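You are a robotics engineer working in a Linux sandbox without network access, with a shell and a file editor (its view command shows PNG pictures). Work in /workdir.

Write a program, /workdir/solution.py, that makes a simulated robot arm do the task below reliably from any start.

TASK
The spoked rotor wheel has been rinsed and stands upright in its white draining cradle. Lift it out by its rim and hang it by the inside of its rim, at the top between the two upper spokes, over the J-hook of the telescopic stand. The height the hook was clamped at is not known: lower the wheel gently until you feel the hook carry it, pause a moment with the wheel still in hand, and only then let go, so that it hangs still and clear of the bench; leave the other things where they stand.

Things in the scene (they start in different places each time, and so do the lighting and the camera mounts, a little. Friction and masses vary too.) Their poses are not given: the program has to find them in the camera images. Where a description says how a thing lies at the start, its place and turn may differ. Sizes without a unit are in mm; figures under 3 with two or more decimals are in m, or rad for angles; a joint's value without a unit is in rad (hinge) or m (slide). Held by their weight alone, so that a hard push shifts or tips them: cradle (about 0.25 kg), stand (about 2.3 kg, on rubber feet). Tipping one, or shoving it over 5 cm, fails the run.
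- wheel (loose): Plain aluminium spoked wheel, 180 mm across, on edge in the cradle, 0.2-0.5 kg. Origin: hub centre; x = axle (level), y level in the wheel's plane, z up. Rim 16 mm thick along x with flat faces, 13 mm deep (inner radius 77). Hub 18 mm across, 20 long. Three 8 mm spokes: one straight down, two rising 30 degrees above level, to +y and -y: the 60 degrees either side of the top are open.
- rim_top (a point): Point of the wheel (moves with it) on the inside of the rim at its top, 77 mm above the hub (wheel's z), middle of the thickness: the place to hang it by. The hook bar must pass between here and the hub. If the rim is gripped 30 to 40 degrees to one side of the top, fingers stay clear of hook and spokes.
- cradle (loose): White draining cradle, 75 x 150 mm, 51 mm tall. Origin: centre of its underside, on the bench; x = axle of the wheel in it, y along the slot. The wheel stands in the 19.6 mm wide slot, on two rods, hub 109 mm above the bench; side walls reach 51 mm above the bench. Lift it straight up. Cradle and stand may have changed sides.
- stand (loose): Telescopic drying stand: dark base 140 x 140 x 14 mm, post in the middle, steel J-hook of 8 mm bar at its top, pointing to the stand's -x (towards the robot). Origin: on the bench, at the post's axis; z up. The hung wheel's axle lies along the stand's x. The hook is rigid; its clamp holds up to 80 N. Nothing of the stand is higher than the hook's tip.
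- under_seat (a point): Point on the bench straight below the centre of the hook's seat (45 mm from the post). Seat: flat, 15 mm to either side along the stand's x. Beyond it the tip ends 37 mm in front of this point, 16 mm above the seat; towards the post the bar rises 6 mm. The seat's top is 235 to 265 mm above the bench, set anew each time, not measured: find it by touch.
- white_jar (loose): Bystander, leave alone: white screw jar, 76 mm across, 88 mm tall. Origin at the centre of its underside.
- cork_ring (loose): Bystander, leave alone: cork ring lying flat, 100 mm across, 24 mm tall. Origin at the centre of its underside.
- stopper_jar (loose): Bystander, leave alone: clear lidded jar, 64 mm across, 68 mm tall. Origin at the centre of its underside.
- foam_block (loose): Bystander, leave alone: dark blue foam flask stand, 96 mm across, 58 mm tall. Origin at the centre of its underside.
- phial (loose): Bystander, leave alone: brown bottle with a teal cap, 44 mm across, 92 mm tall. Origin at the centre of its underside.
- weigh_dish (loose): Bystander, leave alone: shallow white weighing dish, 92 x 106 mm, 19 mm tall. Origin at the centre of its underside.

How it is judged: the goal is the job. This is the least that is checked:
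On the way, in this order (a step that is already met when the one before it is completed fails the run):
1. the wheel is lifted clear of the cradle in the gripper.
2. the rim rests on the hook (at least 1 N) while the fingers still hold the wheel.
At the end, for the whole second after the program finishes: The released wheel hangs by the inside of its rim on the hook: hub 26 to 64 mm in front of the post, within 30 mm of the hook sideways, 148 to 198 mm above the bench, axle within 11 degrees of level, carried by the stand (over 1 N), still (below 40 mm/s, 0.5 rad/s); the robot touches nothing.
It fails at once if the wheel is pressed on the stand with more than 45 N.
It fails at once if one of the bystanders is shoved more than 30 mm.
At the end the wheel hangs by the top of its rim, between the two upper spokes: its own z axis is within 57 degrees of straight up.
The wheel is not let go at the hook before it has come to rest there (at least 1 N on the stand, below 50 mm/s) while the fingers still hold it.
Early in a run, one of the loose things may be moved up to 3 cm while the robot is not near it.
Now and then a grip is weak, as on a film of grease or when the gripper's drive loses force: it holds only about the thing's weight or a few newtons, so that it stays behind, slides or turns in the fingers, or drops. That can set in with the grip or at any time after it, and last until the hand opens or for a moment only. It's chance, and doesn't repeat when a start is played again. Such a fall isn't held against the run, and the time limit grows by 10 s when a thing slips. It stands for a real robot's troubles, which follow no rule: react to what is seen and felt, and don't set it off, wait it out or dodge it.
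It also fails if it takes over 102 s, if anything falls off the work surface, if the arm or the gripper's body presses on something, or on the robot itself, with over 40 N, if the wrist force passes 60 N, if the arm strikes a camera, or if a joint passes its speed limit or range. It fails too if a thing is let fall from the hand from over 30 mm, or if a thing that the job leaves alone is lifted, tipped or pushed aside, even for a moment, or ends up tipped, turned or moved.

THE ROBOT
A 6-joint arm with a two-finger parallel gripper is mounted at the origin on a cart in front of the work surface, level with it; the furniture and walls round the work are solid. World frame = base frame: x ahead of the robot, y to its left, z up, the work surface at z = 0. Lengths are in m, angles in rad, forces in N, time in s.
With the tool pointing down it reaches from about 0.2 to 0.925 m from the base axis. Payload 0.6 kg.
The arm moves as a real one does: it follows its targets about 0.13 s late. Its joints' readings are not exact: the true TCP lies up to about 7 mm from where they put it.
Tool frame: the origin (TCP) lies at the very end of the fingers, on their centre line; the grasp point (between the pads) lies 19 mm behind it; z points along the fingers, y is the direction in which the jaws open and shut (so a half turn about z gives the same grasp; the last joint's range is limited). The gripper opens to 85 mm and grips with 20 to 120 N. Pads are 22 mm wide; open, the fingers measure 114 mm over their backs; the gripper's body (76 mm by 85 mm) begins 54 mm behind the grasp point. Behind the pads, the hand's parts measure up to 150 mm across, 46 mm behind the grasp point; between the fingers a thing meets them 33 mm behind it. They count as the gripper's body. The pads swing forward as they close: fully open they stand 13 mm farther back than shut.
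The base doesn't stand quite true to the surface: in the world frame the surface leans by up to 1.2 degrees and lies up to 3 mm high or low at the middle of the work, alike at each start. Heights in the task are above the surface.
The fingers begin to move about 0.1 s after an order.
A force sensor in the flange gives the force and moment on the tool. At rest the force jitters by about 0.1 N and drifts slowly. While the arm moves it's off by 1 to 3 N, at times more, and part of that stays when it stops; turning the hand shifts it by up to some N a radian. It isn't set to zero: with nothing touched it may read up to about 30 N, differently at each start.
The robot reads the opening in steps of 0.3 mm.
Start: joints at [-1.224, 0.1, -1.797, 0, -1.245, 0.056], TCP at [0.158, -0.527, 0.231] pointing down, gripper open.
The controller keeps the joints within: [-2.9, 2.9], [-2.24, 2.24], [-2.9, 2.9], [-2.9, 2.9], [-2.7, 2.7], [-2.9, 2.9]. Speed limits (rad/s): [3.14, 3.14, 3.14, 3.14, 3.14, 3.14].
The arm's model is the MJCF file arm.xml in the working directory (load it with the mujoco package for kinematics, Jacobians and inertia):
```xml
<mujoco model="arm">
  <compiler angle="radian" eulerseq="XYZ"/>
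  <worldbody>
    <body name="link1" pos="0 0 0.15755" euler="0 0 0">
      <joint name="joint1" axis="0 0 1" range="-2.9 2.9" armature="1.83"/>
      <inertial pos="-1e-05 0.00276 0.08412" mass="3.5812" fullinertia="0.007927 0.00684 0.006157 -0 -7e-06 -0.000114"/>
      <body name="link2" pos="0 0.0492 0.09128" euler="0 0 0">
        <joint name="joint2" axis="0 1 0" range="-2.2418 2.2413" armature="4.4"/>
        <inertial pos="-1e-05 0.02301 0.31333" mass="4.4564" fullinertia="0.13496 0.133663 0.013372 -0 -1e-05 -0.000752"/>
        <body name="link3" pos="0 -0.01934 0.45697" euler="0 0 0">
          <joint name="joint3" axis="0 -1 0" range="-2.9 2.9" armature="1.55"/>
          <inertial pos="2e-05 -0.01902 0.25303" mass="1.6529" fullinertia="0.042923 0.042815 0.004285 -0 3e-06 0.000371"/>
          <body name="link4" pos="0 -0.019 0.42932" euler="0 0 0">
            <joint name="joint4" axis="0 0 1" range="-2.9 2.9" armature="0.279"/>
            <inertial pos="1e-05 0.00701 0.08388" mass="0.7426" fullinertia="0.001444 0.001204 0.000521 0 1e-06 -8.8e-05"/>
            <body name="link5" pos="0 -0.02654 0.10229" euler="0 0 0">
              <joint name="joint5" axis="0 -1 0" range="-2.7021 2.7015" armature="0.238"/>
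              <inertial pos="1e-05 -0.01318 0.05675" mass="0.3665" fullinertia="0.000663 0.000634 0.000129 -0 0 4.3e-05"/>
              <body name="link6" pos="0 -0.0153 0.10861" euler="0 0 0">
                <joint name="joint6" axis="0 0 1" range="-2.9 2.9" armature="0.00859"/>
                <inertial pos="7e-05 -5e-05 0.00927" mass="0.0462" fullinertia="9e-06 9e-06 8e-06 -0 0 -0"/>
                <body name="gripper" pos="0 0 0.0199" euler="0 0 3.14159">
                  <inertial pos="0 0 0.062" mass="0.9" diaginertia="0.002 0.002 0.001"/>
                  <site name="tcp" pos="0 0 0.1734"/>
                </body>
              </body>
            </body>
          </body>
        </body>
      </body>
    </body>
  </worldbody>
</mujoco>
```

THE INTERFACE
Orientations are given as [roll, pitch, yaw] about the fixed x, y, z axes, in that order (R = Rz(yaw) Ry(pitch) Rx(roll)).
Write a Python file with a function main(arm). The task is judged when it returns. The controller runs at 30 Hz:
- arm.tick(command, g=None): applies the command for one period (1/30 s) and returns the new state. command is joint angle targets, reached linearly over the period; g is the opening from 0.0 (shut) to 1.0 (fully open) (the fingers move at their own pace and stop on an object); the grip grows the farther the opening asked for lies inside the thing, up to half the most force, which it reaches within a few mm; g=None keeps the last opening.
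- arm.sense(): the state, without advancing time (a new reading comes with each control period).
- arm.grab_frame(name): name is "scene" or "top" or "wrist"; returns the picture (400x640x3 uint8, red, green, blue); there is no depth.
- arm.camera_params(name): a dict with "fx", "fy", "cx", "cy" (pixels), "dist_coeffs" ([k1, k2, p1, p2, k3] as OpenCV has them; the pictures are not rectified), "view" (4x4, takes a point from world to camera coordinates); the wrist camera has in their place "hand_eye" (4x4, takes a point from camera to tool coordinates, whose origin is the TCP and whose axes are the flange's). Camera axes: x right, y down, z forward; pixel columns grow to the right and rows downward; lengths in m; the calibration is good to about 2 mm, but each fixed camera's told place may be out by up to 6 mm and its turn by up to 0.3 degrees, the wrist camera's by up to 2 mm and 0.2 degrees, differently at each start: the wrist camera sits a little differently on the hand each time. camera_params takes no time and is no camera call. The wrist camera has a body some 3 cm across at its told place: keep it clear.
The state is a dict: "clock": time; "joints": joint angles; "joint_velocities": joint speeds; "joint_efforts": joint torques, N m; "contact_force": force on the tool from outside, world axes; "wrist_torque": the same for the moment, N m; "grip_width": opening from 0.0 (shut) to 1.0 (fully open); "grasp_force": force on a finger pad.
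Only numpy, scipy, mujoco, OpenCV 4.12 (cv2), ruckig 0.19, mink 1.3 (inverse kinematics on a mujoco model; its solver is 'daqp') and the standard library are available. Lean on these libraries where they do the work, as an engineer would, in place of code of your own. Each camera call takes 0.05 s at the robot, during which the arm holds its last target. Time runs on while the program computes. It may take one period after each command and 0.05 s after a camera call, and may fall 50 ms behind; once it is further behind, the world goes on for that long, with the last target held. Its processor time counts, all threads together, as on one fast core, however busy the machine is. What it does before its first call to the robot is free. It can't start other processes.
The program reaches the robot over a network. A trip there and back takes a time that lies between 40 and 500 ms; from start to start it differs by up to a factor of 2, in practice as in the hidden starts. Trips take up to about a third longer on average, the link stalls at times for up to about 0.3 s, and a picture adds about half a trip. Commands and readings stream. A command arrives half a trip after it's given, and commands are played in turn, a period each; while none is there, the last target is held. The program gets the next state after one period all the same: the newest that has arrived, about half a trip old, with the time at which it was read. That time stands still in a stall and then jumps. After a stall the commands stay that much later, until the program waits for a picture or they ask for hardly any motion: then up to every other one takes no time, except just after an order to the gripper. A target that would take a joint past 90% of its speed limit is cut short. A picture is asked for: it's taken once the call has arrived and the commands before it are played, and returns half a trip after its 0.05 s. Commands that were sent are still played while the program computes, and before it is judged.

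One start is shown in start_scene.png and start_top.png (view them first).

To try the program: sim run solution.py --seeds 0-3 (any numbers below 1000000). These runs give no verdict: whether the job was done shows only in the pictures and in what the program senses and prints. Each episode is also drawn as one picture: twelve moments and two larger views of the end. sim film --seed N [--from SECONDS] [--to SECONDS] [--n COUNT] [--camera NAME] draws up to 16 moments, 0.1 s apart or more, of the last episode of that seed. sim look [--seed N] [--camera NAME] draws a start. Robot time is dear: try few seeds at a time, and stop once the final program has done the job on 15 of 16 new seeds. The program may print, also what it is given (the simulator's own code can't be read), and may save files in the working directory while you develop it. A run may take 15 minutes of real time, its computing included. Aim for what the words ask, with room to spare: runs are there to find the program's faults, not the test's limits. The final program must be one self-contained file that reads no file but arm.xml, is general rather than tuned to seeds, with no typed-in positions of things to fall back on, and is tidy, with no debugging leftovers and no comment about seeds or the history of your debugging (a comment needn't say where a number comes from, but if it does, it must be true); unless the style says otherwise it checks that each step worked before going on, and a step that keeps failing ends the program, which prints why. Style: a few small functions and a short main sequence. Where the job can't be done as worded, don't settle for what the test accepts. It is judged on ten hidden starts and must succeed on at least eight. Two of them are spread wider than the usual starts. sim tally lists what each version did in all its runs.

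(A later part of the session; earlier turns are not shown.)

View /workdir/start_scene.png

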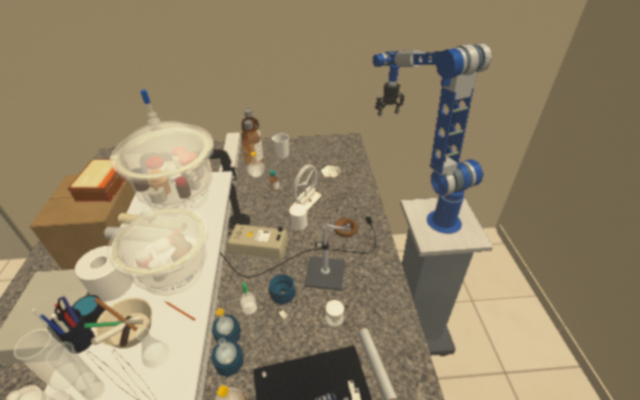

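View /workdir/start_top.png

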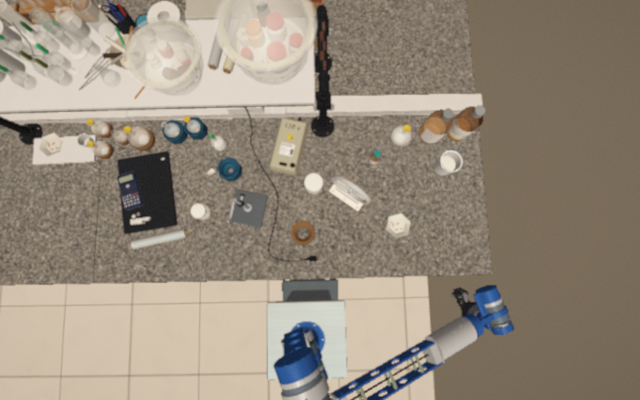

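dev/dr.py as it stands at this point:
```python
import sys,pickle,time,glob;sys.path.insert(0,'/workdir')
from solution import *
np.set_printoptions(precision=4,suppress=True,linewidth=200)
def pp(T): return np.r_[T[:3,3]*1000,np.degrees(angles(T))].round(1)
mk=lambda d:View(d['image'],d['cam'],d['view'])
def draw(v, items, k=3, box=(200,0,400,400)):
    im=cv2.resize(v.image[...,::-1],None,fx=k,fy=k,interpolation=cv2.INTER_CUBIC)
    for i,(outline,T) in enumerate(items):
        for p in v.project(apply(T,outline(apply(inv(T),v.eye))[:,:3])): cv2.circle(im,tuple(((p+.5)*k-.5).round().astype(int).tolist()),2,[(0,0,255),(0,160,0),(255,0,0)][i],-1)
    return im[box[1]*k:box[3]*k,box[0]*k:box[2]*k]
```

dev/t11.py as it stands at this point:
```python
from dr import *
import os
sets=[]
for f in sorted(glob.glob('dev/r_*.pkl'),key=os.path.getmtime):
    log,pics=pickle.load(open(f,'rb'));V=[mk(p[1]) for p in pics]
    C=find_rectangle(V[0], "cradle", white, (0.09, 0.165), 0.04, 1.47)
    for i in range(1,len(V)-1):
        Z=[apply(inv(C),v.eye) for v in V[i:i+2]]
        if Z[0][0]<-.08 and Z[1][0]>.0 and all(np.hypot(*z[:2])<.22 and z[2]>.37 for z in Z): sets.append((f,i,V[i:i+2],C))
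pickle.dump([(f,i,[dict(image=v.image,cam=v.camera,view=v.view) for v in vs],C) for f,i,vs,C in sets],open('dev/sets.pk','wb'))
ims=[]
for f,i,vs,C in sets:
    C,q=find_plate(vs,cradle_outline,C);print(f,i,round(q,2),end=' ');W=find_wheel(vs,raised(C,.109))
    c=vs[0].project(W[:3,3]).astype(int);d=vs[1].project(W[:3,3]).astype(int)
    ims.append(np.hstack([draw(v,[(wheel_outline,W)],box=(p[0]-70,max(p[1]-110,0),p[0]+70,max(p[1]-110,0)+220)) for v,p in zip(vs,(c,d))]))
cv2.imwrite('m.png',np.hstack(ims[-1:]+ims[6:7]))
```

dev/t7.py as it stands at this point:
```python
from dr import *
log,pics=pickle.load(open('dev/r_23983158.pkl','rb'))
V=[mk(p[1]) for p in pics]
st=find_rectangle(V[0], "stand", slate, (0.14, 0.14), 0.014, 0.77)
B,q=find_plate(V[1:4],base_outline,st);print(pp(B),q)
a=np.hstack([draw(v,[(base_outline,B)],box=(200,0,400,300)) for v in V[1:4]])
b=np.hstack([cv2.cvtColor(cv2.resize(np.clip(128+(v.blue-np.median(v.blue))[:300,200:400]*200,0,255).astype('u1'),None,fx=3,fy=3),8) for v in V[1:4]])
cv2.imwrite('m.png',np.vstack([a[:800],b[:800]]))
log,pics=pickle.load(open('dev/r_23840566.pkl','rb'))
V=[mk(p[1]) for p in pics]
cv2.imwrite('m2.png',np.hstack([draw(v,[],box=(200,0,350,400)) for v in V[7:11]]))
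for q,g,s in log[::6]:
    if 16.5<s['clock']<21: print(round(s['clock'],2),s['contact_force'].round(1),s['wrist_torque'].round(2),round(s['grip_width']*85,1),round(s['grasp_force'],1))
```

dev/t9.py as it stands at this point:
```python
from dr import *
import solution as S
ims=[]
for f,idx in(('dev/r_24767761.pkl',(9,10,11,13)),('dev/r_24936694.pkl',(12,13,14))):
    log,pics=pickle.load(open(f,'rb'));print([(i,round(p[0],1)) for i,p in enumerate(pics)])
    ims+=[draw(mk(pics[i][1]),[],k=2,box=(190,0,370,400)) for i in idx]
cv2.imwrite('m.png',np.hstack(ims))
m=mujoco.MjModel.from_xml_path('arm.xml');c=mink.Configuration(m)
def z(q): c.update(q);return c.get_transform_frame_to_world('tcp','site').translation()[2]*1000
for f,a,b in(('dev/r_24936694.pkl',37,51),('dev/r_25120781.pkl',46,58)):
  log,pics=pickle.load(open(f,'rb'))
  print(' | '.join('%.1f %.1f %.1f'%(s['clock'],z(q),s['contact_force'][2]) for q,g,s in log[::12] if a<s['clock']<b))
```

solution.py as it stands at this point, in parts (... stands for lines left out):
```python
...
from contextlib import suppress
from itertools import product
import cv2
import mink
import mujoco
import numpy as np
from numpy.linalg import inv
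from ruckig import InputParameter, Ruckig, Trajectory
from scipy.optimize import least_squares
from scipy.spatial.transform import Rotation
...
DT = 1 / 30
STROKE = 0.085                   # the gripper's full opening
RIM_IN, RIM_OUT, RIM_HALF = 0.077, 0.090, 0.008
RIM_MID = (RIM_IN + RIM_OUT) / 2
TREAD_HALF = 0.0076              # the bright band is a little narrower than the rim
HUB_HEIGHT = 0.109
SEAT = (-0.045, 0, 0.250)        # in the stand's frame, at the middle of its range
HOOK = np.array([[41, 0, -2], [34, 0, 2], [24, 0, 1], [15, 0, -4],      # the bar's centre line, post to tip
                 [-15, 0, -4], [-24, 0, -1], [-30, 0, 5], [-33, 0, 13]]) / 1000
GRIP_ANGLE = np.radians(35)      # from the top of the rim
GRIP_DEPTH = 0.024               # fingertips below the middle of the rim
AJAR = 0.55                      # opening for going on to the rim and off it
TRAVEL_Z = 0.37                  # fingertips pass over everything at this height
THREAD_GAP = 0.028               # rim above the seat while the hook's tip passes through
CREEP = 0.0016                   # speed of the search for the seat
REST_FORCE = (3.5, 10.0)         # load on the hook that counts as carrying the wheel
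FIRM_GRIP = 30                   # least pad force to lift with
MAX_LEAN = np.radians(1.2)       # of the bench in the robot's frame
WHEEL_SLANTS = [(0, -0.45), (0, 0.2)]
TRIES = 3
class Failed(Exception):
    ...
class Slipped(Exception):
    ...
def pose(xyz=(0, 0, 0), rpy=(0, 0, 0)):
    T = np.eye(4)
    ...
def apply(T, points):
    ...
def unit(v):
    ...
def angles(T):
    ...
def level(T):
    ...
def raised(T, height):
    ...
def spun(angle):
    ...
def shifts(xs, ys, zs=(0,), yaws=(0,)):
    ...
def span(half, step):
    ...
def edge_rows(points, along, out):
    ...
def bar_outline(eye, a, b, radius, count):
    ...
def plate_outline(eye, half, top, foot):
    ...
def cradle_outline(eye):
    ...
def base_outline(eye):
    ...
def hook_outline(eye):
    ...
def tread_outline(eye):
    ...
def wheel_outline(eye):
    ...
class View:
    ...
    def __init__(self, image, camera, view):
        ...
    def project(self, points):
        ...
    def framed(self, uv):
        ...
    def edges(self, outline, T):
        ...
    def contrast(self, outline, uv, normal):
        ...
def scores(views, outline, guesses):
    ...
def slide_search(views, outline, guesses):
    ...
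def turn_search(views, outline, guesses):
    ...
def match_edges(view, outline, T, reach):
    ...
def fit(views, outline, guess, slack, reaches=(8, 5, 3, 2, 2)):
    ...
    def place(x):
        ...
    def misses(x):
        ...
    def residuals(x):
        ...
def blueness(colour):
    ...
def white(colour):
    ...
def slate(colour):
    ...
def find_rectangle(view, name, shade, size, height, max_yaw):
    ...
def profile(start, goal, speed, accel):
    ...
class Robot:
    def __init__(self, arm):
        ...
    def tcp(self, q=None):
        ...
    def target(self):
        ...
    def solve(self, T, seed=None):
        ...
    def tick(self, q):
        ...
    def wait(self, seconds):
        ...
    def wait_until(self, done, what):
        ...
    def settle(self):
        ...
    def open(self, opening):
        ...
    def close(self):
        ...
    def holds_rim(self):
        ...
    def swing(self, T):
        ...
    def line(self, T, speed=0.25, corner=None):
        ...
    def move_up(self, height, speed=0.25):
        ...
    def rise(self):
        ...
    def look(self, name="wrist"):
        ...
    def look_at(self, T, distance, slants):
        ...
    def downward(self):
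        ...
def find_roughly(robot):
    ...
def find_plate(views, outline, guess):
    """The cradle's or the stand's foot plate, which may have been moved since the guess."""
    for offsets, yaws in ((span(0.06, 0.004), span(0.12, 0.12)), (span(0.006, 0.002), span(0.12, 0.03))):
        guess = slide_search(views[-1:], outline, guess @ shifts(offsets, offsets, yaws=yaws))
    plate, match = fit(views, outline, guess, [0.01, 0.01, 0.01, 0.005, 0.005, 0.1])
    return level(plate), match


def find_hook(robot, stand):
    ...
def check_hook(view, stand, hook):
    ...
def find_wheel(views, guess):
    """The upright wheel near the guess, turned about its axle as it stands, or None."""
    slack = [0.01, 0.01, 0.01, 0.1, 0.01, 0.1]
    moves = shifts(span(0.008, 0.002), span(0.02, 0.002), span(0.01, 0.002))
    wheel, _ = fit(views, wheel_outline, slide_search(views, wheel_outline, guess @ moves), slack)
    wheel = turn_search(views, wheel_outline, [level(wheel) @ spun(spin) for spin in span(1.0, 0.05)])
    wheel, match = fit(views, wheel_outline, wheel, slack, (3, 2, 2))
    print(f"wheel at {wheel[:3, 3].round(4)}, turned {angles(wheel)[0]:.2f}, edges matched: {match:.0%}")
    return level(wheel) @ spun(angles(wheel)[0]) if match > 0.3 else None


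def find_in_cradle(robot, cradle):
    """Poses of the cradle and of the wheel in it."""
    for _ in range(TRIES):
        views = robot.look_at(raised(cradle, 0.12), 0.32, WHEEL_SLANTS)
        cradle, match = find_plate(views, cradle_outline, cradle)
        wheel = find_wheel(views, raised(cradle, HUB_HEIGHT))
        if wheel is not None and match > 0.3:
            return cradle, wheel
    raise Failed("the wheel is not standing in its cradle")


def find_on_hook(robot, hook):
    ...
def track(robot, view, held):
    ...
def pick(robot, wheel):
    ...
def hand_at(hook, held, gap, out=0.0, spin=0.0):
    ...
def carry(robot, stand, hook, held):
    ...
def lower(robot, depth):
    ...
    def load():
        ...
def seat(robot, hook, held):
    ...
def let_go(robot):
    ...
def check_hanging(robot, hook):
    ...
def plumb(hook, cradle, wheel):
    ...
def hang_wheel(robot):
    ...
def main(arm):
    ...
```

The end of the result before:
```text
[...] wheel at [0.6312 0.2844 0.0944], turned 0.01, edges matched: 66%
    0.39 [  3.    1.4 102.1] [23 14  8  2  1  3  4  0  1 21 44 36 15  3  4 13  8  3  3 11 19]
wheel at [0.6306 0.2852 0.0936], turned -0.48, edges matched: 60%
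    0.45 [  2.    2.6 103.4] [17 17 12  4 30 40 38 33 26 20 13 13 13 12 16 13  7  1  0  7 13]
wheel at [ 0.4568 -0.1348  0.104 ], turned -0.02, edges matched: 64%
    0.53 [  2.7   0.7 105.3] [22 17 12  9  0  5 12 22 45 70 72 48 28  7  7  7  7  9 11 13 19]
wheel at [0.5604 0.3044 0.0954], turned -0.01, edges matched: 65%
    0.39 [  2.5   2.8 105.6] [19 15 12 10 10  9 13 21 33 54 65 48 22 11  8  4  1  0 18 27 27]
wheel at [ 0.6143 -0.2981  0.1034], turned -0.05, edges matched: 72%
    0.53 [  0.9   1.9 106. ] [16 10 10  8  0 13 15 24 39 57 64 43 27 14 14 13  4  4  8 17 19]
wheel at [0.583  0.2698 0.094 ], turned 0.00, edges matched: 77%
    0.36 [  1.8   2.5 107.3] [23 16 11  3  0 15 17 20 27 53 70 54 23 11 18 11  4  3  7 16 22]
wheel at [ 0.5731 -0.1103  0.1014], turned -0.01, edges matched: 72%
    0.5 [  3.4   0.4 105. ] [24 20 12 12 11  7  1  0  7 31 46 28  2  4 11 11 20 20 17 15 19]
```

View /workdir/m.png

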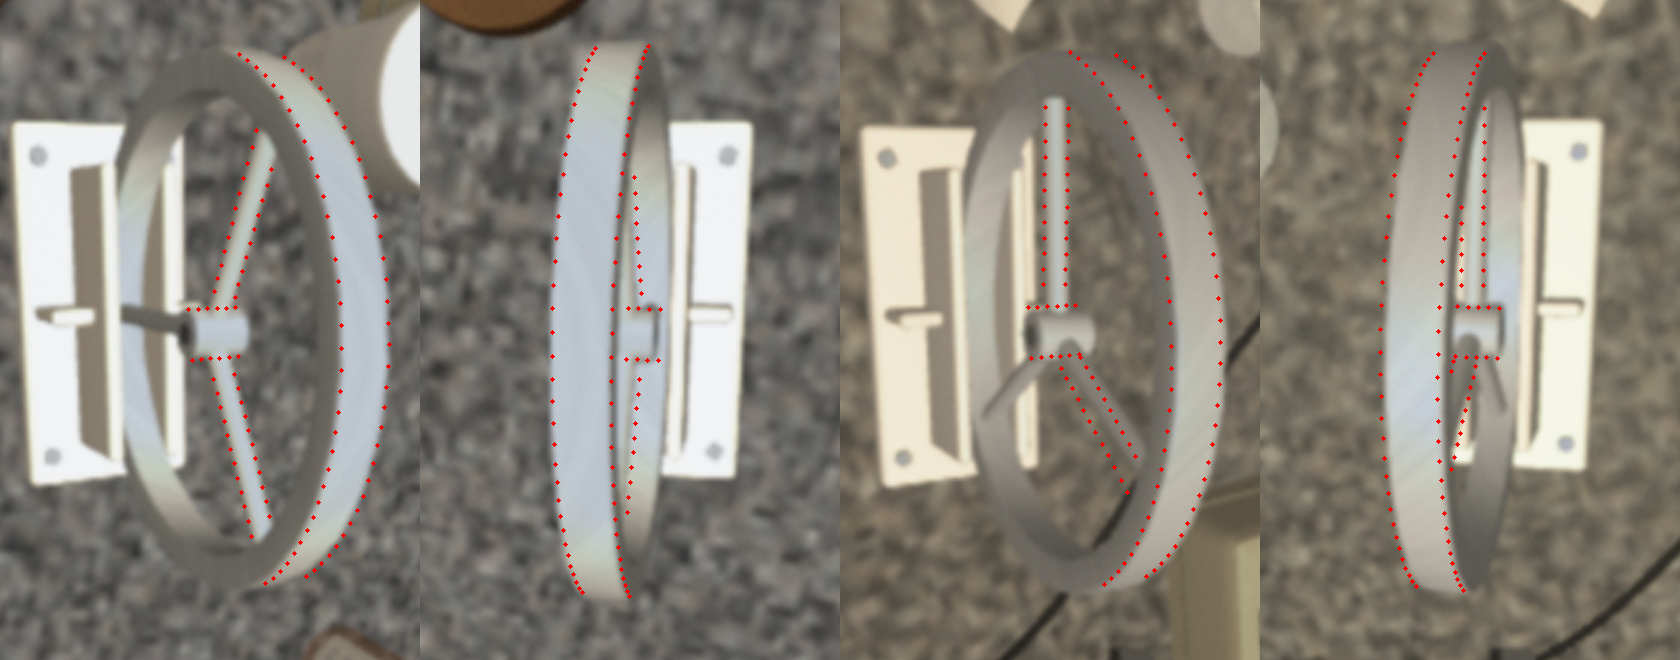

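```bash
cd /workdir; sed -i 's/for spin in span(1.0, 0.05)/for spin in span(0.8, 0.05)/; s/if wheel is not None and match > 0.3:/if wheel is not None and match > 0.2:/' solution.py; awk 'length>120{print FNR}' solution.py
cat > dev/t13.py <<'E'
from dr import *
for f,K in (('r_23839753',(0.4277,-0.2049,0.2504,.07)),('r_23983158',(0.5073,-0.0909,0.2482,.21)),('r_25120781',(0.3925,0.2486,0.24,0))):
    log,pics=pickle.load(open(f'dev/{f}.pkl','rb'));V=[mk(p[1]) for p in pics]
    B,_=find_plate(V[1:4],base_outline,find_rectangle(V[0], "stand", slate, (0.14, 0.14), 0.014, 0.77))
    H=pose((K[0],K[1],K[2]-.077),(0,0,angles(B)[2]))
    for v in V[-3:]: find_wheel([v],H)
    if f=='r_25120781': find_wheel(V[11:13],H)
E
python dev/t13.py; sim run solution.py --seeds 200-207 | grep -v drawn
```

```text
wheel at [ 0.4295 -0.2038  0.165 ], turned -0.04, edges matched: 95%
wheel at [ 0.4294 -0.2038  0.1652], turned -0.04, edges matched: 95%
wheel at [ 0.4294 -0.2038  0.1653], turned -0.04, edges matched: 95%
wheel at [ 0.5103 -0.0894  0.1603], turned -0.02, edges matched: 74%
wheel at [ 0.5103 -0.0896  0.1605], turned -0.02, edges matched: 77%
wheel at [ 0.5103 -0.0894  0.1603], turned -0.02, edges matched: 75%
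wheel at [0.3953 0.2444 0.1523], turned -0.05, edges matched: 93%
wheel at [0.3951 0.2444 0.1531], turned -0.06, edges matched: 93%
wheel at [0.3953 0.2445 0.1528], turned -0.05, edges matched: 93%
wheel at [0.3907 0.246  0.1588], turned 0.04, edges matched: 75%
seed 200: ran (47.5 s, 2.68 s of it while the program computed)
  peaks (forces smoothed over 0.04 s; joint_speed as a share of its limit): {'wrist_N': 5.69, 'joint_speed': 0.42}
  printed:
    hook at [ 0.4672 -0.1348  0.2614], edges matched: base 47%, hook 70%
    wheel at [0.5203 0.3261 0.0939], turned -0.02, edges matched: 71%
    the hook carries the wheel with 9.5 N
    wheel at [ 0.47   -0.1346  0.1756], turned -0.01, edges matched: 94%
    wheel at [ 0.4702 -0.1336  0.1755], turned 0.01, edges matched: 94%
    wheel at [ 0.4702 -0.1338  0.1757], turned 0.01, edges matched: 94%
    done: the wheel hangs still on the hook
seed 201: ran (58.38 s, 3.92 s of it while the program computed)
  peaks (forces smoothed over 0.04 s; joint_speed as a share of its limit): {'wrist_N': 5.78, 'joint_speed': 0.42}
  printed:
    hook at [0.4185 0.2637 0.2412], edges matched: base 0%, hook 0%
    hook at [0.4186 0.2637 0.2404], edges matched: base 66%, hook 55%
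    wheel at [ 0.6144 -0.2863  0.1128], turned -0.20, edges matched: 6%
    wheel at [ 0.5961 -0.2762  0.1019], turned -0.03, edges matched: 70%
    the hook carries the wheel with 9.9 N
    wheel at [0.4218 0.2601 0.1535], turned -0.02, edges matched: 94%
    wheel at [0.4212 0.2582 0.154 ], turned -0.03, edges matched: 94%
    wheel at [0.4215 0.2595 0.1538], turned -0.03, edges matched: 95%
    wheel at [0.4213 0.2584 0.1539], turned -0.04, edges matched: 94%
    done: the wheel hangs still on the hook
seed 202: ran (57.68 s, 3.33 s of it while the program computed)
  peaks (forces smoothed over 0.04 s; joint_speed as a share of its limit): {'wrist_N': 6.02, 'joint_speed': 0.41}
  printed:
    hook at [ 0.4121 -0.1616  0.2446], edges matched: base 39%, hook 39%
    wheel at [0.5737 0.2644 0.0947], turned -0.00, edges matched: 71%
    trying again: the fingers have no firm hold of the rim
    wheel at [0.5741 0.2646 0.0938], turned -0.00, edges matched: 72%
    the hook carries the wheel with 8.6 N
    wheel at [ 0.4147 -0.1624  0.158 ], turned -0.04, edges matched: 96%
    wheel at [ 0.4147 -0.1615  0.1583], turned -0.02, edges matched: 94%
    wheel at [ 0.415  -0.1608  0.1581], turned -0.01, edges matched: 93%
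    wheel at [ 0.4147 -0.1615  0.1583], turned -0.03, edges matched: 94%
    done: the wheel hangs still on the hook
seed 203: ran (44.95 s, 3.35 s of it while the program computed)
  peaks (forces smoothed over 0.04 s; joint_speed as a share of its limit): {'wrist_N': 5.79, 'joint_speed': 0.39}
  printed:
    hook at [0.4568 0.2569 0.2493], edges matched: base 44%, hook 73%
    wheel at [ 0.6862 -0.1988  0.1019], turned -0.01, edges matched: 65%
    the hook carries the wheel with 8.3 N
    wheel at [0.4578 0.2537 0.1633], turned -0.03, edges matched: 87%
    wheel at [0.4578 0.2547 0.1635], turned -0.01, edges matched: 86%
    wheel at [0.4579 0.2545 0.163 ], turned -0.02, edges matched: 86%
    done: the wheel hangs still on the hook
seed 204: ran (45.36 s, 3.14 s of it while the program computed)
  peaks (forces smoothed over 0.04 s; joint_speed as a share of its limit): {'wrist_N': 6.14, 'joint_speed': 0.42}
  printed:
    hook at [ 0.5726 -0.255   0.2393], edges matched: base 33%, hook 52%
    wheel at [0.5221 0.3401 0.0933], turned 0.01, edges matched: 63%
    the hook carries the wheel with 8.5 N
    wheel at [ 0.5734 -0.2566  0.155 ], turned -0.05, edges matched: 87%
    wheel at [ 0.5735 -0.2577  0.1557], turned -0.08, edges matched: 87%
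    wheel at [ 0.5736 -0.2577  0.1555], turned -0.08, edges matched: 88%
    done: the wheel hangs still on the hook
seed 205: ran (45.31 s, 2.98 s of it while the program computed)
  peaks (forces smoothed over 0.04 s; joint_speed as a share of its limit): {'wrist_N': 5.94, 'joint_speed': 0.39}
  printed:
    hook at [0.4246 0.2644 0.2543], edges matched: base 95%, hook 52%
    wheel at [ 0.4906 -0.1836  0.104 ], turned -0.02, edges matched: 62%
    the hook carries the wheel with 7.8 N
    wheel at [0.4247 0.2617 0.1708], turned -0.02, edges matched: 64%
    wheel at [0.4244 0.2628 0.1713], turned -0.01, edges matched: 63%
    wheel at [0.4245 0.2603 0.1713], turned -0.05, edges matched: 67%
    wheel at [0.4244 0.2602 0.1713], turned -0.05, edges matched: 67%
    wheel at [0.4244 0.2611 0.1715], turned -0.04, edges matched: 65%
    done: the wheel hangs still on the hook
seed 206: ran (44.65 s, 3.08 s of it while the program computed)
  peaks (forces smoothed over 0.04 s; joint_speed as a share of its limit): {'wrist_N': 5.69, 'joint_speed': 0.41}
  printed:
    hook at [ 0.6006 -0.2574  0.2438], edges matched: base 44%, hook 66%
    wheel at [0.4866 0.3361 0.095 ], turned -0.00, edges matched: 69%
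    the hook carries the wheel with 8.3 N
    wheel at [ 0.6029 -0.2554  0.157 ], turned -0.02, edges matched: 94%
    wheel at [ 0.6031 -0.2566  0.1579], turned -0.04, edges matched: 95%
    wheel at [ 0.6032 -0.2575  0.1579], turned -0.05, edges matched: 95%
    wheel at [ 0.6032 -0.2569  0.1578], turned -0.04, edges matched: 96%
    done: the wheel hangs still on the hook
seed 207: ran (41.92 s, 2.98 s of it while the program computed)
  peaks (forces smoothed over 0.04 s; joint_speed as a share of its limit): {'wrist_N': 5.39, 'joint_speed': 0.39}
  printed:
    hook at [0.5116 0.2488 0.2291], edges matched: base 52%, hook 51%
    wheel at [ 0.5621 -0.0916  0.0995], turned 0.01, edges matched: 72%
    the wheel has slipped 25 mm and turned -0.29 in the fingers
    the hook carries the wheel with 9.0 N
    wheel at [0.5139 0.2455 0.1408], turned -0.08, edges matched: 90%
    wheel at [0.5137 0.2448 0.1413], turned -0.10, edges matched: 92%
    wheel at [0.5136 0.245  0.1414], turned -0.09, edges matched: 91%
    done: the wheel hangs still on the hook
8 run
```

```bash
cd /workdir; (cat solution.py dev/rec.py; echo '
def pick(*a): raise Failed("survey only")
') > dev/sv.py; sim run dev/sv.py --seeds 201 | grep -E " at |pkl"
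cat > dev/t14.py <<'E'
from dr import *
import os
rows=[]
for f in ('dev/r_24936694.pkl',max(glob.glob('dev/r_*.pkl'),key=os.path.getmtime)):
    log,pics=pickle.load(open(f,'rb'));V=[mk(p[1]) for p in pics];print([round(p[0],1) for p in pics])
    S0=find_rectangle(V[0], "stand", slate, (0.14, 0.14), 0.014, 0.77);C0=find_rectangle(V[0], "cradle", white, (0.09, 0.165), 0.04, 1.47);print(pp(S0),pp(C0))
    for v in V[1:7]: B,q=find_plate([v],base_outline,S0);print(' base',pp(B),round(q,2))
    for v in V[7:11]: B,q=find_plate([v],cradle_outline,C0);print(' cradle',pp(B),round(q,2))
    rows.append(np.hstack([v.image[:,170:450,::-1] for v in V[1:4]+V[7:11]][:7]+[np.zeros((400,280,3),'u1')]*max(0,11-len(V))))
cv2.imwrite('m.png',np.vstack(rows))
E
python dev/t14.py
```

View /workdir/m.png

```text
    hook at [0.4186 0.2639 0.2417], edges matched: base 0%, hook 0%
    hook at [0.4186 0.2636 0.2407], edges matched: base 66%, hook 49%
    wheel at [ 0.6141 -0.2864  0.1124], turned -0.28, edges matched: 4%
    wheel at [ 0.5958 -0.276   0.1025], turned -0.04, edges matched: 68%
    /workdir/dev/r_26847322.pkl
[0.7, 4.9, 7.2, 8.8, 11.2, 13.3, 14.9, 17.8, 19.8, 23.0, 25.7, 27.2, 32.5, 35.7, 51.1, 56.1, 57.3, 58.4, 59.6, 60.8]
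[ 480. -330.    0.    0.    0.   -4.] [555. 300.   0.   0.   0.  -4.]
 base [ 479.5 -328.1   -6.9    0.     0.    -4.9] 0.91
 base [ 502.3 -307.8   -8.     0.     0.    -5.1] 0.89
 base [ 500.4 -310.1   -8.8    0.     0.    -4.8] 0.92
 base [ 499.  -312.1   -6.8    0.     0.    -4.8] 0.91
 base [ 501.9 -308.6   -6.3    0.     0.    -5. ] 0.89
 base [ 499.8 -310.3   -5.4    0.     0.    -4.9] 0.89
 cradle [557.7 301.5 -11.    0.    0.   -9.8] 0.81
 cradle [557.6 303.7 -11.6   0.    0.  -10.2] 0.53
 cradle [557.5 301.4  -8.8   0.    0.  -10.5] 0.72
 cradle [557.7 301.5 -10.2   0.    0.  -10.3] 0.47
[0.7, 4.7, 6.7, 8.3, 10.3, 12.3, 14.0, 16.6, 18.6, 21.2, 23.4]
[470. 270.   0.   0.   0. -12.] [ 595.  -280.     0.     0.     0.   -20.1]
 base [468.  272.8 -19.3   0.    0.  -10.4] 0.91
 base [457.7 247.3 -16.    0.    0.  -10.3] 0.84
 base [457.4 250.3 -17.4   0.    0.  -10.2] 0.94
 base [458.1 252.5 -20.2   0.    0.  -10.2] 0.8
 base [458.4 248.5 -14.7   0.    0.  -10. ] 0.78
 base [457.7 249.9 -17.    0.    0.  -10.3] 0.81
 cradle [ 595.5 -277.8   -4.6    0.     0.   -21.8] 0.8
 cradle [ 617.5 -286.8   -3.2    0.     0.   -21.6] 0.44
 cradle [ 594.8 -277.8   -6.     0.     0.   -21.8] 0.81
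 cradle [ 594.  -277.6   -1.9    0.     0.   -22. ] 0.8
```

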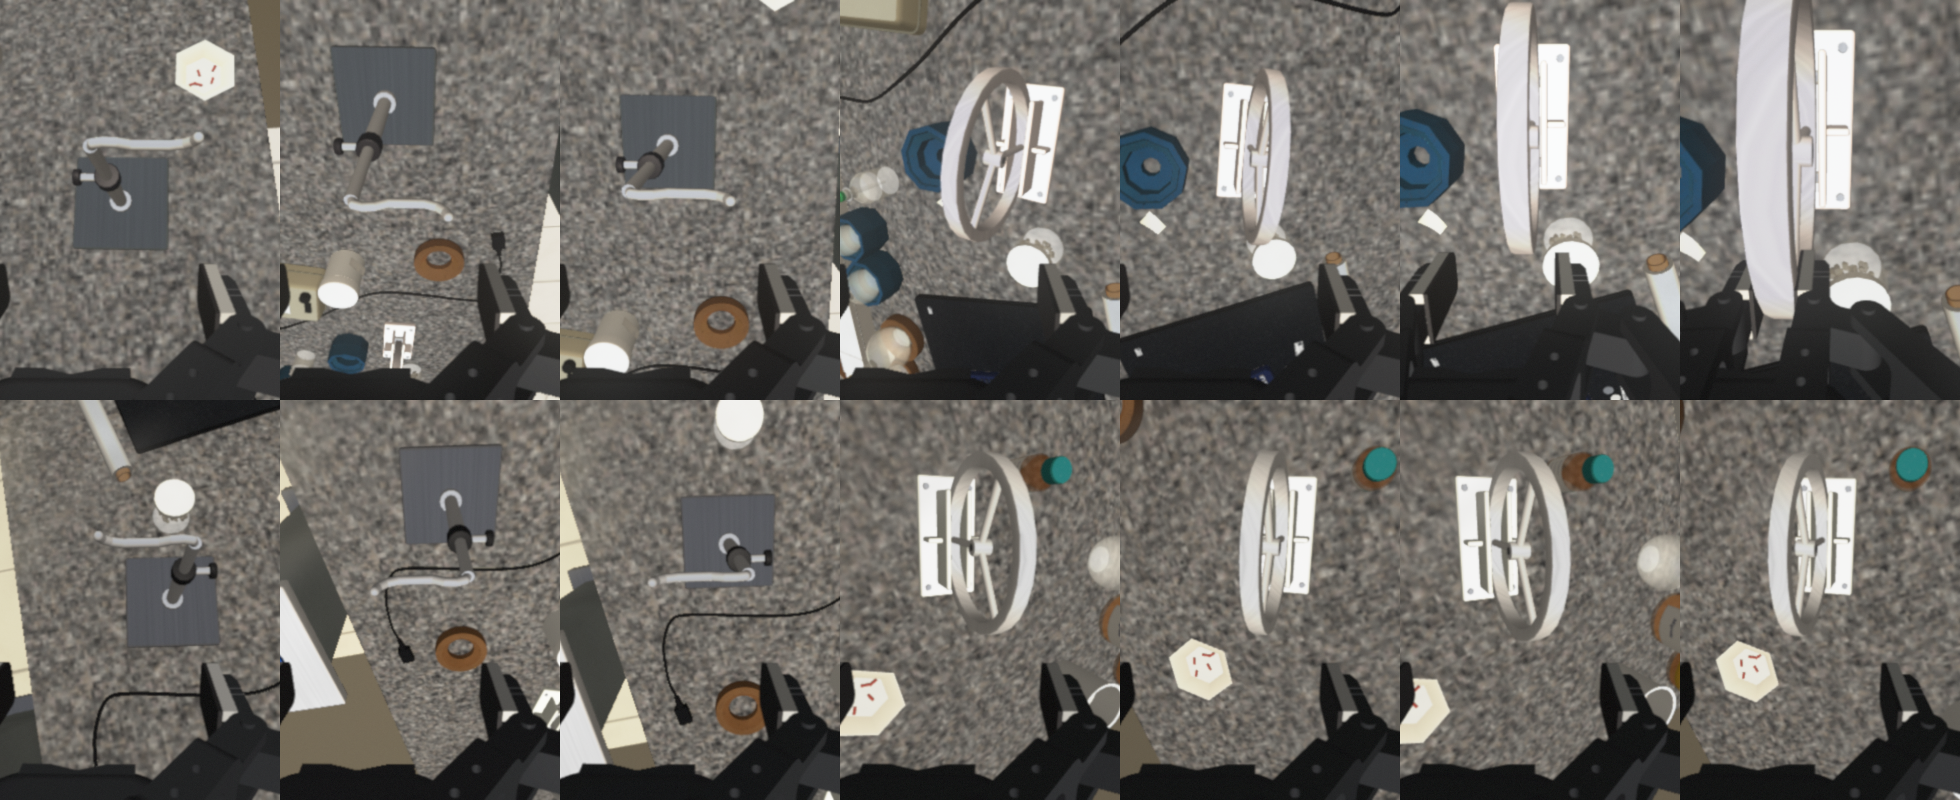

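```bash
cd /workdir; python dev/t11.py >/dev/null; cat > dev/t15.py <<'E'
from dr import *
rng=np.random.default_rng(0);bad={'last':0,'first':0};n=0
for f,i,vs,C in pickle.load(open('dev/sets.pk','rb')):
    vs=[mk(v) for v in vs];ref,q=find_plate(vs[::-1],cradle_outline,C);print(round(q,2),end=' ')
    for k in range(8):
        g=C@pose((*rng.uniform(-.03,.03,2),0),(0,0,rng.uniform(-.08,.08)));n+=1
        for name,v in(('last',vs),('first',vs[::-1])):
            T,q=find_plate(v,cradle_outline,g);bad[name]+=np.linalg.norm(T[:3,3]-ref[:3,3])>.004 or q<.2
print(bad,n)
E
python dev/t15.py
```

```text
0.45 0.69 0.47 0.59 0.75 0.55 0.55 0.39 0.44 0.53 0.39 0.53 0.36 0.5 0.53 0.75 {'last': np.int64(13), 'first': np.int64(0)} 128
Traceback (most recent call last):
  File "/workdir/dev/t11.py", line 14, in <module>
    c=vs[0].project(W[:3,3]).astype(int);d=vs[1].project(W[:3,3]).astype(int)
                    ~^^^^^^
TypeError: 'NoneType' object is not subscriptable
```

```bash
cd /workdir; python - <<'E'
s=open('solution.py').read()
s=s.replace("        cradle, match = find_plate(views, cradle_outline, cradle)\n","        cradle, match = find_plate(views[::-1], cradle_outline, cradle)      # from above, the wheel hides a side\n")
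s=s.replace('''"""The cradle's or the stand's foot plate, which may have been moved since the guess."""''','''"""A foot plate that may have been moved since the guess: sought in the last view, fitted in all."""''')
open('solution.py','w').write(s)
E
sim run solution.py --seeds 300-307 > dev/o3.txt; grep -v drawn dev/o3.txt | cut -c1-130 | sed 's/peaks.*limit)://' | grep -v printed:
```

```text
seed 300: ran (45.57 s, 2.94 s of it while the program computed)
   {'wrist_N': 5.54, 'joint_speed': 0.4}
    hook at [ 0.5897 -0.2471  0.249 ], edges matched: base 38%, hook 58%
    wheel at [0.5987 0.2929 0.0941], turned 0.00, edges matched: 67%
    the hook carries the wheel with 9.9 N
    wheel at [ 0.5919 -0.2448  0.1615], turned -0.02, edges matched: 93%
    wheel at [ 0.5925 -0.2461  0.1619], turned -0.04, edges matched: 94%
    wheel at [ 0.5922 -0.2459  0.1622], turned -0.04, edges matched: 94%
    done: the wheel hangs still on the hook
seed 301: ran (47.31 s, 2.83 s of it while the program computed)
   {'wrist_N': 6.1, 'joint_speed': 0.44}
    hook at [ 0.4398 -0.3035  0.2394], edges matched: base 48%, hook 52%
    wheel at [0.5109 0.356  0.0942], turned -0.02, edges matched: 53%
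    the hook carries the wheel with 8.9 N
    wheel at [ 0.4439 -0.3046  0.153 ], turned -0.04, edges matched: 74%
    wheel at [ 0.4443 -0.3041  0.1533], turned -0.03, edges matched: 72%
    wheel at [ 0.4442 -0.3035  0.1534], turned -0.02, edges matched: 71%
    done: the wheel hangs still on the hook
seed 302: ran (44.53 s, 2.58 s of it while the program computed)
   {'wrist_N': 6.17, 'joint_speed': 0.41}
    hook at [ 0.561  -0.176   0.2403], edges matched: base 52%, hook 76%
    wheel at [0.5798 0.275  0.0933], turned 0.01, edges matched: 68%
    the hook carries the wheel with 9.1 N
    wheel at [ 0.563  -0.1782  0.1537], turned -0.06, edges matched: 93%
    wheel at [ 0.5631 -0.1788  0.1544], turned -0.07, edges matched: 95%
    wheel at [ 0.5632 -0.1787  0.1542], turned -0.07, edges matched: 94%
    done: the wheel hangs still on the hook
seed 303: ran (43.43 s, 3.18 s of it while the program computed)
   {'wrist_N': 5.72, 'joint_speed': 0.41}
    hook at [0.4837 0.3177 0.2428], edges matched: base 70%, hook 73%
    wheel at [ 0.6708 -0.2416  0.1015], turned -0.01, edges matched: 68%
    the hook carries the wheel with 9.6 N
    wheel at [0.4859 0.315  0.1563], turned -0.04, edges matched: 95%
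    wheel at [0.4856 0.3169 0.1568], turned -0.02, edges matched: 94%
    wheel at [0.4855 0.3166 0.1571], turned -0.02, edges matched: 94%
    wheel at [0.4856 0.3164 0.1567], turned -0.02, edges matched: 94%
    done: the wheel hangs still on the hook
seed 304: ran (44.71 s, 3.27 s of it while the program computed)
   {'wrist_N': 5.68, 'joint_speed': 0.42}
    hook at [0.4918 0.3253 0.2427], edges matched: base 61%, hook 52%
    wheel at [ 0.5842 -0.2558  0.1038], turned -0.01, edges matched: 65%
    the hook carries the wheel with 9.2 N
    wheel at [0.4959 0.3222 0.1543], turned -0.01, edges matched: 90%
    wheel at [0.4957 0.3229 0.1552], turned -0.00, edges matched: 90%
    wheel at [0.496  0.321  0.1546], turned -0.04, edges matched: 90%
    wheel at [0.4959 0.321  0.1549], turned -0.04, edges matched: 91%
    wheel at [0.4959 0.3213 0.1547], turned -0.03, edges matched: 90%
    done: the wheel hangs still on the hook
seed 305: ran (43.83 s, 2.85 s of it while the program computed)
   {'wrist_N': 5.64, 'joint_speed': 0.42}
    hook at [0.4478 0.2659 0.2308], edges matched: base 66%, hook 58%
    wheel at [ 0.5633 -0.3093  0.105 ], turned -0.01, edges matched: 63%
    the hook carries the wheel with 8.2 N
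    wheel at [0.4502 0.2613 0.1432], turned -0.03, edges matched: 96%
    wheel at [0.4501 0.261  0.1436], turned -0.05, edges matched: 95%
    wheel at [0.4499 0.2608 0.1437], turned -0.05, edges matched: 94%
    done: the wheel hangs still on the hook
seed 306: ran (44.84 s, 3.04 s of it while the program computed)
   {'wrist_N': 5.77, 'joint_speed': 0.4}
    hook at [0.4906 0.2286 0.2309], edges matched: base 50%, hook 68%
    wheel at [ 0.5992 -0.1616  0.1032], turned -0.01, edges matched: 65%
    the hook carries the wheel with 8.9 N
    wheel at [0.4933 0.224  0.1433], turned -0.03, edges matched: 94%
    wheel at [0.4932 0.2237 0.1439], turned -0.04, edges matched: 96%
    wheel at [0.493  0.2233 0.1438], turned -0.04, edges matched: 95%
    done: the wheel hangs still on the hook
seed 307: ran (41.34 s, 2.69 s of it while the program computed)
   {'wrist_N': 5.74, 'joint_speed': 0.42}
    hook at [0.427  0.2563 0.2414], edges matched: base 50%, hook 52%
    wheel at [ 0.5313 -0.2075  0.1031], turned -0.00, edges matched: 58%
    the hook carries the wheel with 8.0 N
    wheel at [0.4278 0.2534 0.1579], turned -0.06, edges matched: 77%
    wheel at [0.4278 0.2537 0.1586], turned -0.07, edges matched: 78%
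    wheel at [0.4278 0.2541 0.1583], turned -0.06, edges matched: 79%
    done: the wheel hangs still on the hook
8 run
```

```bash
cd /workdir; sim run solution.py --seeds 308-315 > dev/o4.txt; grep -v drawn dev/o4.txt | cut -c1-130 | sed 's/peaks.*limit)://' | grep -v printed: ; sim tally solution.py | tail -25; python - <<'E'
import cv2,glob,numpy as np
ims=[cv2.imread(glob.glob(f'/workdir/pics/film_*_{s}.png')[-1])[675:] for s in range(300,316)]
ims=[cv2.resize(np.hstack([i[:,100:500],cv2.resize(i[130:380,720:1120],(720,450))]),None,fx=.45,fy=.45,interpolation=cv2.INTER_AREA) for i in ims]
cv2.imwrite('/workdir/m.png',np.vstack([np.hstack(ims[i:i+4]) for i in range(0,16,4)]))
E
grep -n -i -E "dbg|seed|pickle" solution.py; wc -l solution.py
```

View /workdir/m.png

```text
seed 308: ran (51.84 s, 4.29 s of it while the program computed)
   {'wrist_N': 6.15, 'joint_speed': 0.41}
    hook at [0.4109 0.2468 0.2335], edges matched: base 53%, hook 77%
    wheel at [ 0.6226 -0.2516  0.102 ], turned -0.02, edges matched: 65%
    the hook carries the wheel with 9.5 N
    wheel at [0.4128 0.2458 0.1453], turned -0.01, edges matched: 94%
    wheel at [0.4133 0.2419 0.1457], turned -0.05, edges matched: 94%
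    wheel at [0.413  0.2454 0.1457], turned -0.01, edges matched: 94%
    wheel at [0.4134 0.2422 0.1455], turned -0.05, edges matched: 94%
    wheel at [0.4131 0.2445 0.1456], turned -0.02, edges matched: 94%
    wheel at [0.4133 0.2431 0.1456], turned -0.04, edges matched: 94%
    wheel at [0.4131 0.2438 0.1458], turned -0.03, edges matched: 92%
    done: the wheel hangs still on the hook
seed 309: ran (42.01 s, 2.75 s of it while the program computed)
   {'wrist_N': 5.78, 'joint_speed': 0.42}
    hook at [ 0.5615 -0.1999  0.2538], edges matched: base 53%, hook 56%
    wheel at [0.5384 0.2707 0.0944], turned 0.01, edges matched: 64%
    the hook carries the wheel with 9.8 N
    wheel at [ 0.5626 -0.2031  0.1673], turned -0.06, edges matched: 93%
    wheel at [ 0.5632 -0.2032  0.1675], turned -0.07, edges matched: 93%
    wheel at [ 0.5632 -0.2033  0.1673], turned -0.07, edges matched: 93%
    done: the wheel hangs still on the hook
seed 310: ran (59.52 s, 3.2 s of it while the program computed)
   {'wrist_N': 5.98, 'joint_speed': 0.41}
    hook at [ 0.4713 -0.1135  0.2424], edges matched: base 39%, hook 72%
    wheel at [0.5743 0.3687 0.092 ], turned 0.00, edges matched: 70%
    trying again: the fingers have no firm hold of the rim
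    wheel at [0.5748 0.3697 0.0911], turned -0.00, edges matched: 72%
    the hook carries the wheel with 9.4 N
    wheel at [ 0.4725 -0.1143  0.1588], turned -0.02, edges matched: 83%
    wheel at [ 0.4723 -0.1128  0.1593], turned -0.01, edges matched: 85%
    wheel at [ 0.4722 -0.1129  0.1593], turned -0.01, edges matched: 86%
    done: the wheel hangs still on the hook
seed 311: ran (41.92 s, 3.02 s of it while the program computed)
   {'wrist_N': 5.74, 'joint_speed': 0.4}
    hook at [ 0.5941 -0.1941  0.2496], edges matched: base 38%, hook 58%
    wheel at [0.5279 0.2726 0.0954], turned -0.01, edges matched: 65%
    the hook carries the wheel with 9.1 N
    wheel at [ 0.5969 -0.1944  0.1639], turned -0.02, edges matched: 86%
    wheel at [ 0.5969 -0.1948  0.1639], turned -0.03, edges matched: 84%
    wheel at [ 0.597  -0.1951  0.1638], turned -0.03, edges matched: 84%
    done: the wheel hangs still on the hook
seed 312: ran (42.11 s, 2.45 s of it while the program computed)
   {'wrist_N': 5.63, 'joint_speed': 0.39}
    hook at [0.5461 0.2826 0.2358], edges matched: base 58%, hook 46%
    wheel at [ 0.5199 -0.0998  0.1014], turned -0.02, edges matched: 73%
    the hook carries the wheel with 7.6 N
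    wheel at [0.5468 0.2814 0.1489], turned -0.01, edges matched: 93%
    wheel at [0.5472 0.2817 0.1492], turned 0.00, edges matched: 93%
    wheel at [0.5471 0.282  0.1493], turned -0.00, edges matched: 93%
    done: the wheel hangs still on the hook
seed 313: ran (47.57 s, 2.77 s of it while the program computed)
   {'wrist_N': 5.75, 'joint_speed': 0.39}
    hook at [0.5593 0.2557 0.2264], edges matched: base 53%, hook 62%
    wheel at [ 0.4564 -0.1536  0.1035], turned -0.03, edges matched: 66%
    the hook carries the wheel with 9.9 N
    wheel at [0.5606 0.2525 0.1397], turned -0.01, edges matched: 93%
    wheel at [0.5604 0.2507 0.1406], turned -0.04, edges matched: 93%
    wheel at [0.5606 0.252  0.1405], turned -0.02, edges matched: 93%
    wheel at [0.5604 0.2518 0.1407], turned -0.03, edges matched: 94%
    done: the wheel hangs still on the hook
seed 314: ran (46.29 s, 3.12 s of it while the program computed)
   {'wrist_N': 6.03, 'joint_speed': 0.47}
    hook at [ 0.4006 -0.2904  0.2547], edges matched: base 61%, hook 49%
    wheel at [0.4764 0.3244 0.0951], turned -0.01, edges matched: 66%
    the hook carries the wheel with 9.1 N
    wheel at [ 0.403  -0.2914  0.1704], turned -0.02, edges matched: 90%
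    wheel at [ 0.403  -0.2907  0.1707], turned -0.02, edges matched: 90%
    wheel at [ 0.4031 -0.2902  0.1706], turned -0.01, edges matched: 90%
    done: the wheel hangs still on the hook
seed 315: ran (44.53 s, 3.27 s of it while the program computed)
   {'wrist_N': 5.65, 'joint_speed': 0.39}
    hook at [0.5481 0.2753 0.246 ], edges matched: base 56%, hook 63%
    wheel at [ 0.5173 -0.0983  0.1027], turned -0.02, edges matched: 74%
    the hook carries the wheel with 8.5 N
    wheel at [0.5494 0.2735 0.161 ], turned -0.01, edges matched: 92%
    wheel at [0.5495 0.2743 0.1619], turned 0.00, edges matched: 93%
    wheel at [0.5494 0.2749 0.1618], turned 0.01, edges matched: 93%
    done: the wheel hangs still on the hook
8 run
versions 1-3: 7 runs
version 4, dev/run.py: 6 runs, on seeds 7-12; peak wrist force 7 N, highest fall 0 mm, largest shift of a thing to be left alone 0 mm
version 5, dev/i_a.py: 1 runs, on seeds 13; peak wrist force 6 N, highest fall 0 mm, largest shift of a thing to be left alone 0 mm
version 6, dev/i_b.py: 1 runs, on seeds 14; peak wrist force 10 N, highest fall 0 mm, largest shift of a thing to be left alone 0 mm
version 7, dev/i_a.py: 1 runs, on seeds 13; peak wrist force 5 N, highest fall 0 mm, largest shift of a thing to be left alone 0 mm
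version 8, dev/i_c.py: 1 runs, on seeds 15; peak wrist force 6 N, highest fall 0 mm, largest shift of a thing to be left alone 0 mm
version 9, dev/i_d.py: 1 runs, on seeds 16; peak wrist force 7 N, highest fall 17 mm, largest shift of a thing to be left alone 0 mm
version 10, dev/i_e.py: 1 runs, on seeds 17; peak wrist force 4 N, highest fall 0 mm, largest shift of a thing to be left alone 0 mm
version 11, solution.py: 16 runs, on seeds 100-115; peak wrist force 7 N, highest fall 0 mm, largest shift of a thing to be left alone 0 mm
version 12, dev/sv.py: 1 runs, on seeds 114; peak wrist force 1 N, highest fall 0 mm, largest shift of a thing to be left alone 0 mm
version 13, solution.py: 8 runs, on seeds 200-207; peak wrist force 6 N, highest fall 0 mm, largest shift of a thing to be left alone 0 mm
version 14, dev/sv.py: 1 runs, on seeds 201; peak wrist force 3 N, highest fall 0 mm, largest shift of a thing to be left alone 0 mm
version 15, solution.py as it stands: 16 runs, on seeds 300-315; peak wrist force 6 N, highest fall 0 mm, largest shift of a thing to be left alone 0 mm
321:    def solve(self, T, seed=None):
322:        self.config.update(self.q if seed is None else seed)
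365:        seed = np.array([bearing, 0.1, -1.7, 0, -1.4, np.clip(bearing - angles(T)[2], -2.8, 2.8)])
366:        for q in profile(self.q, self.solve(T, seed), 1.3, 3.0):
657 solution.py
```

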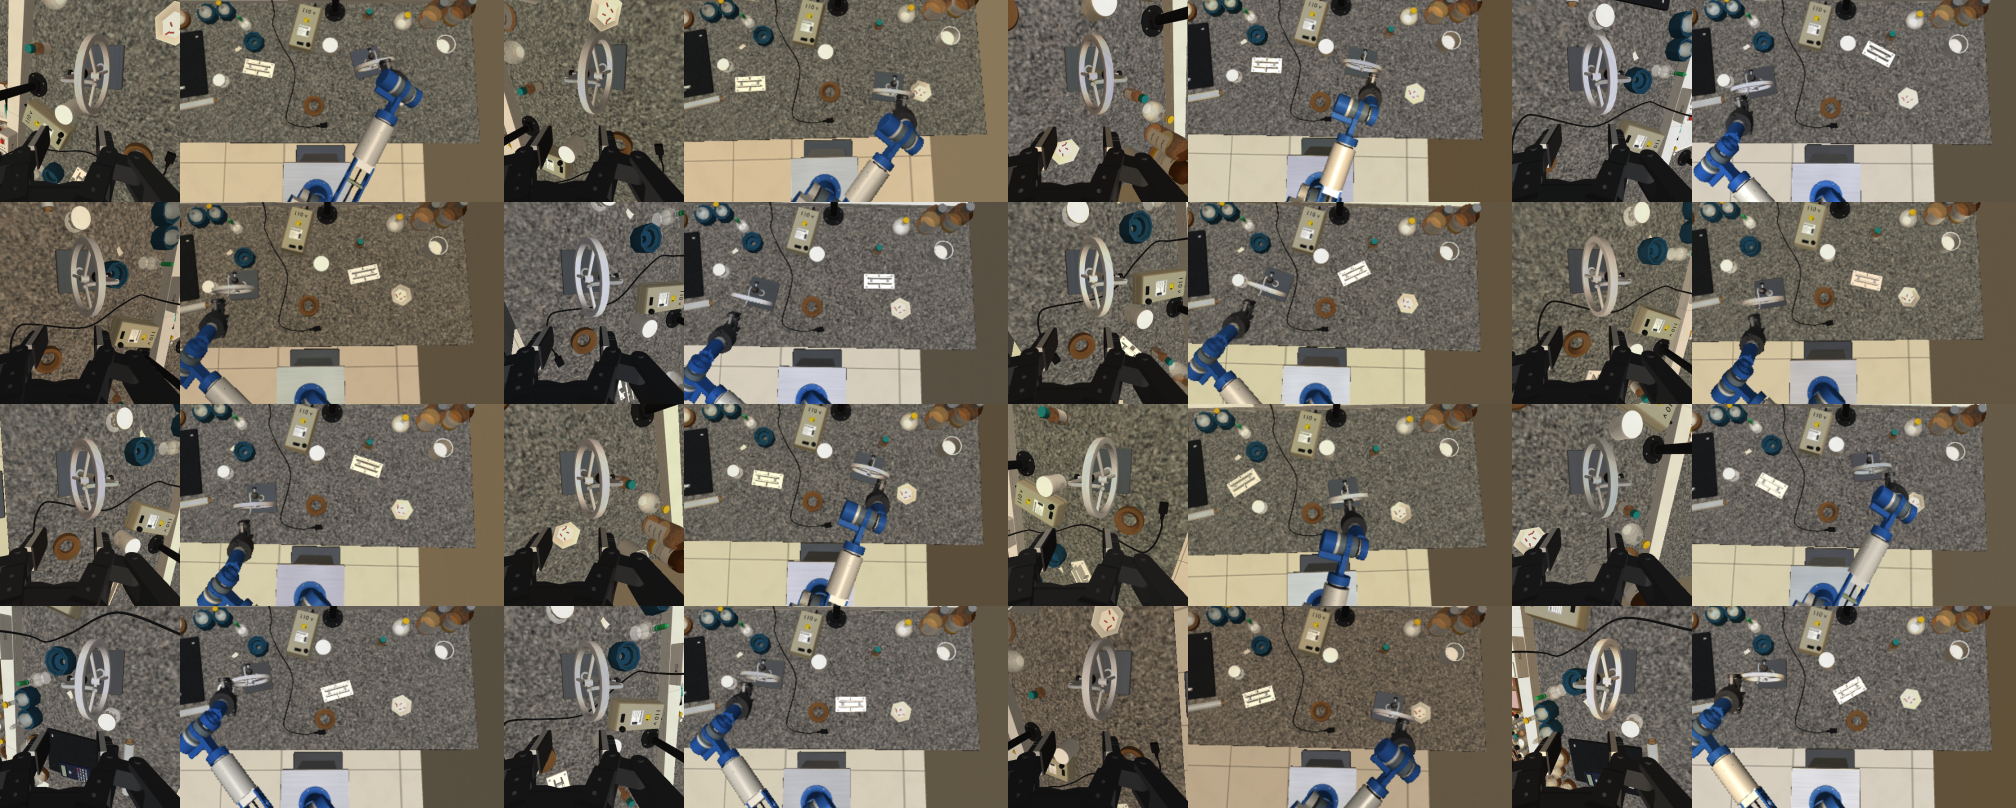

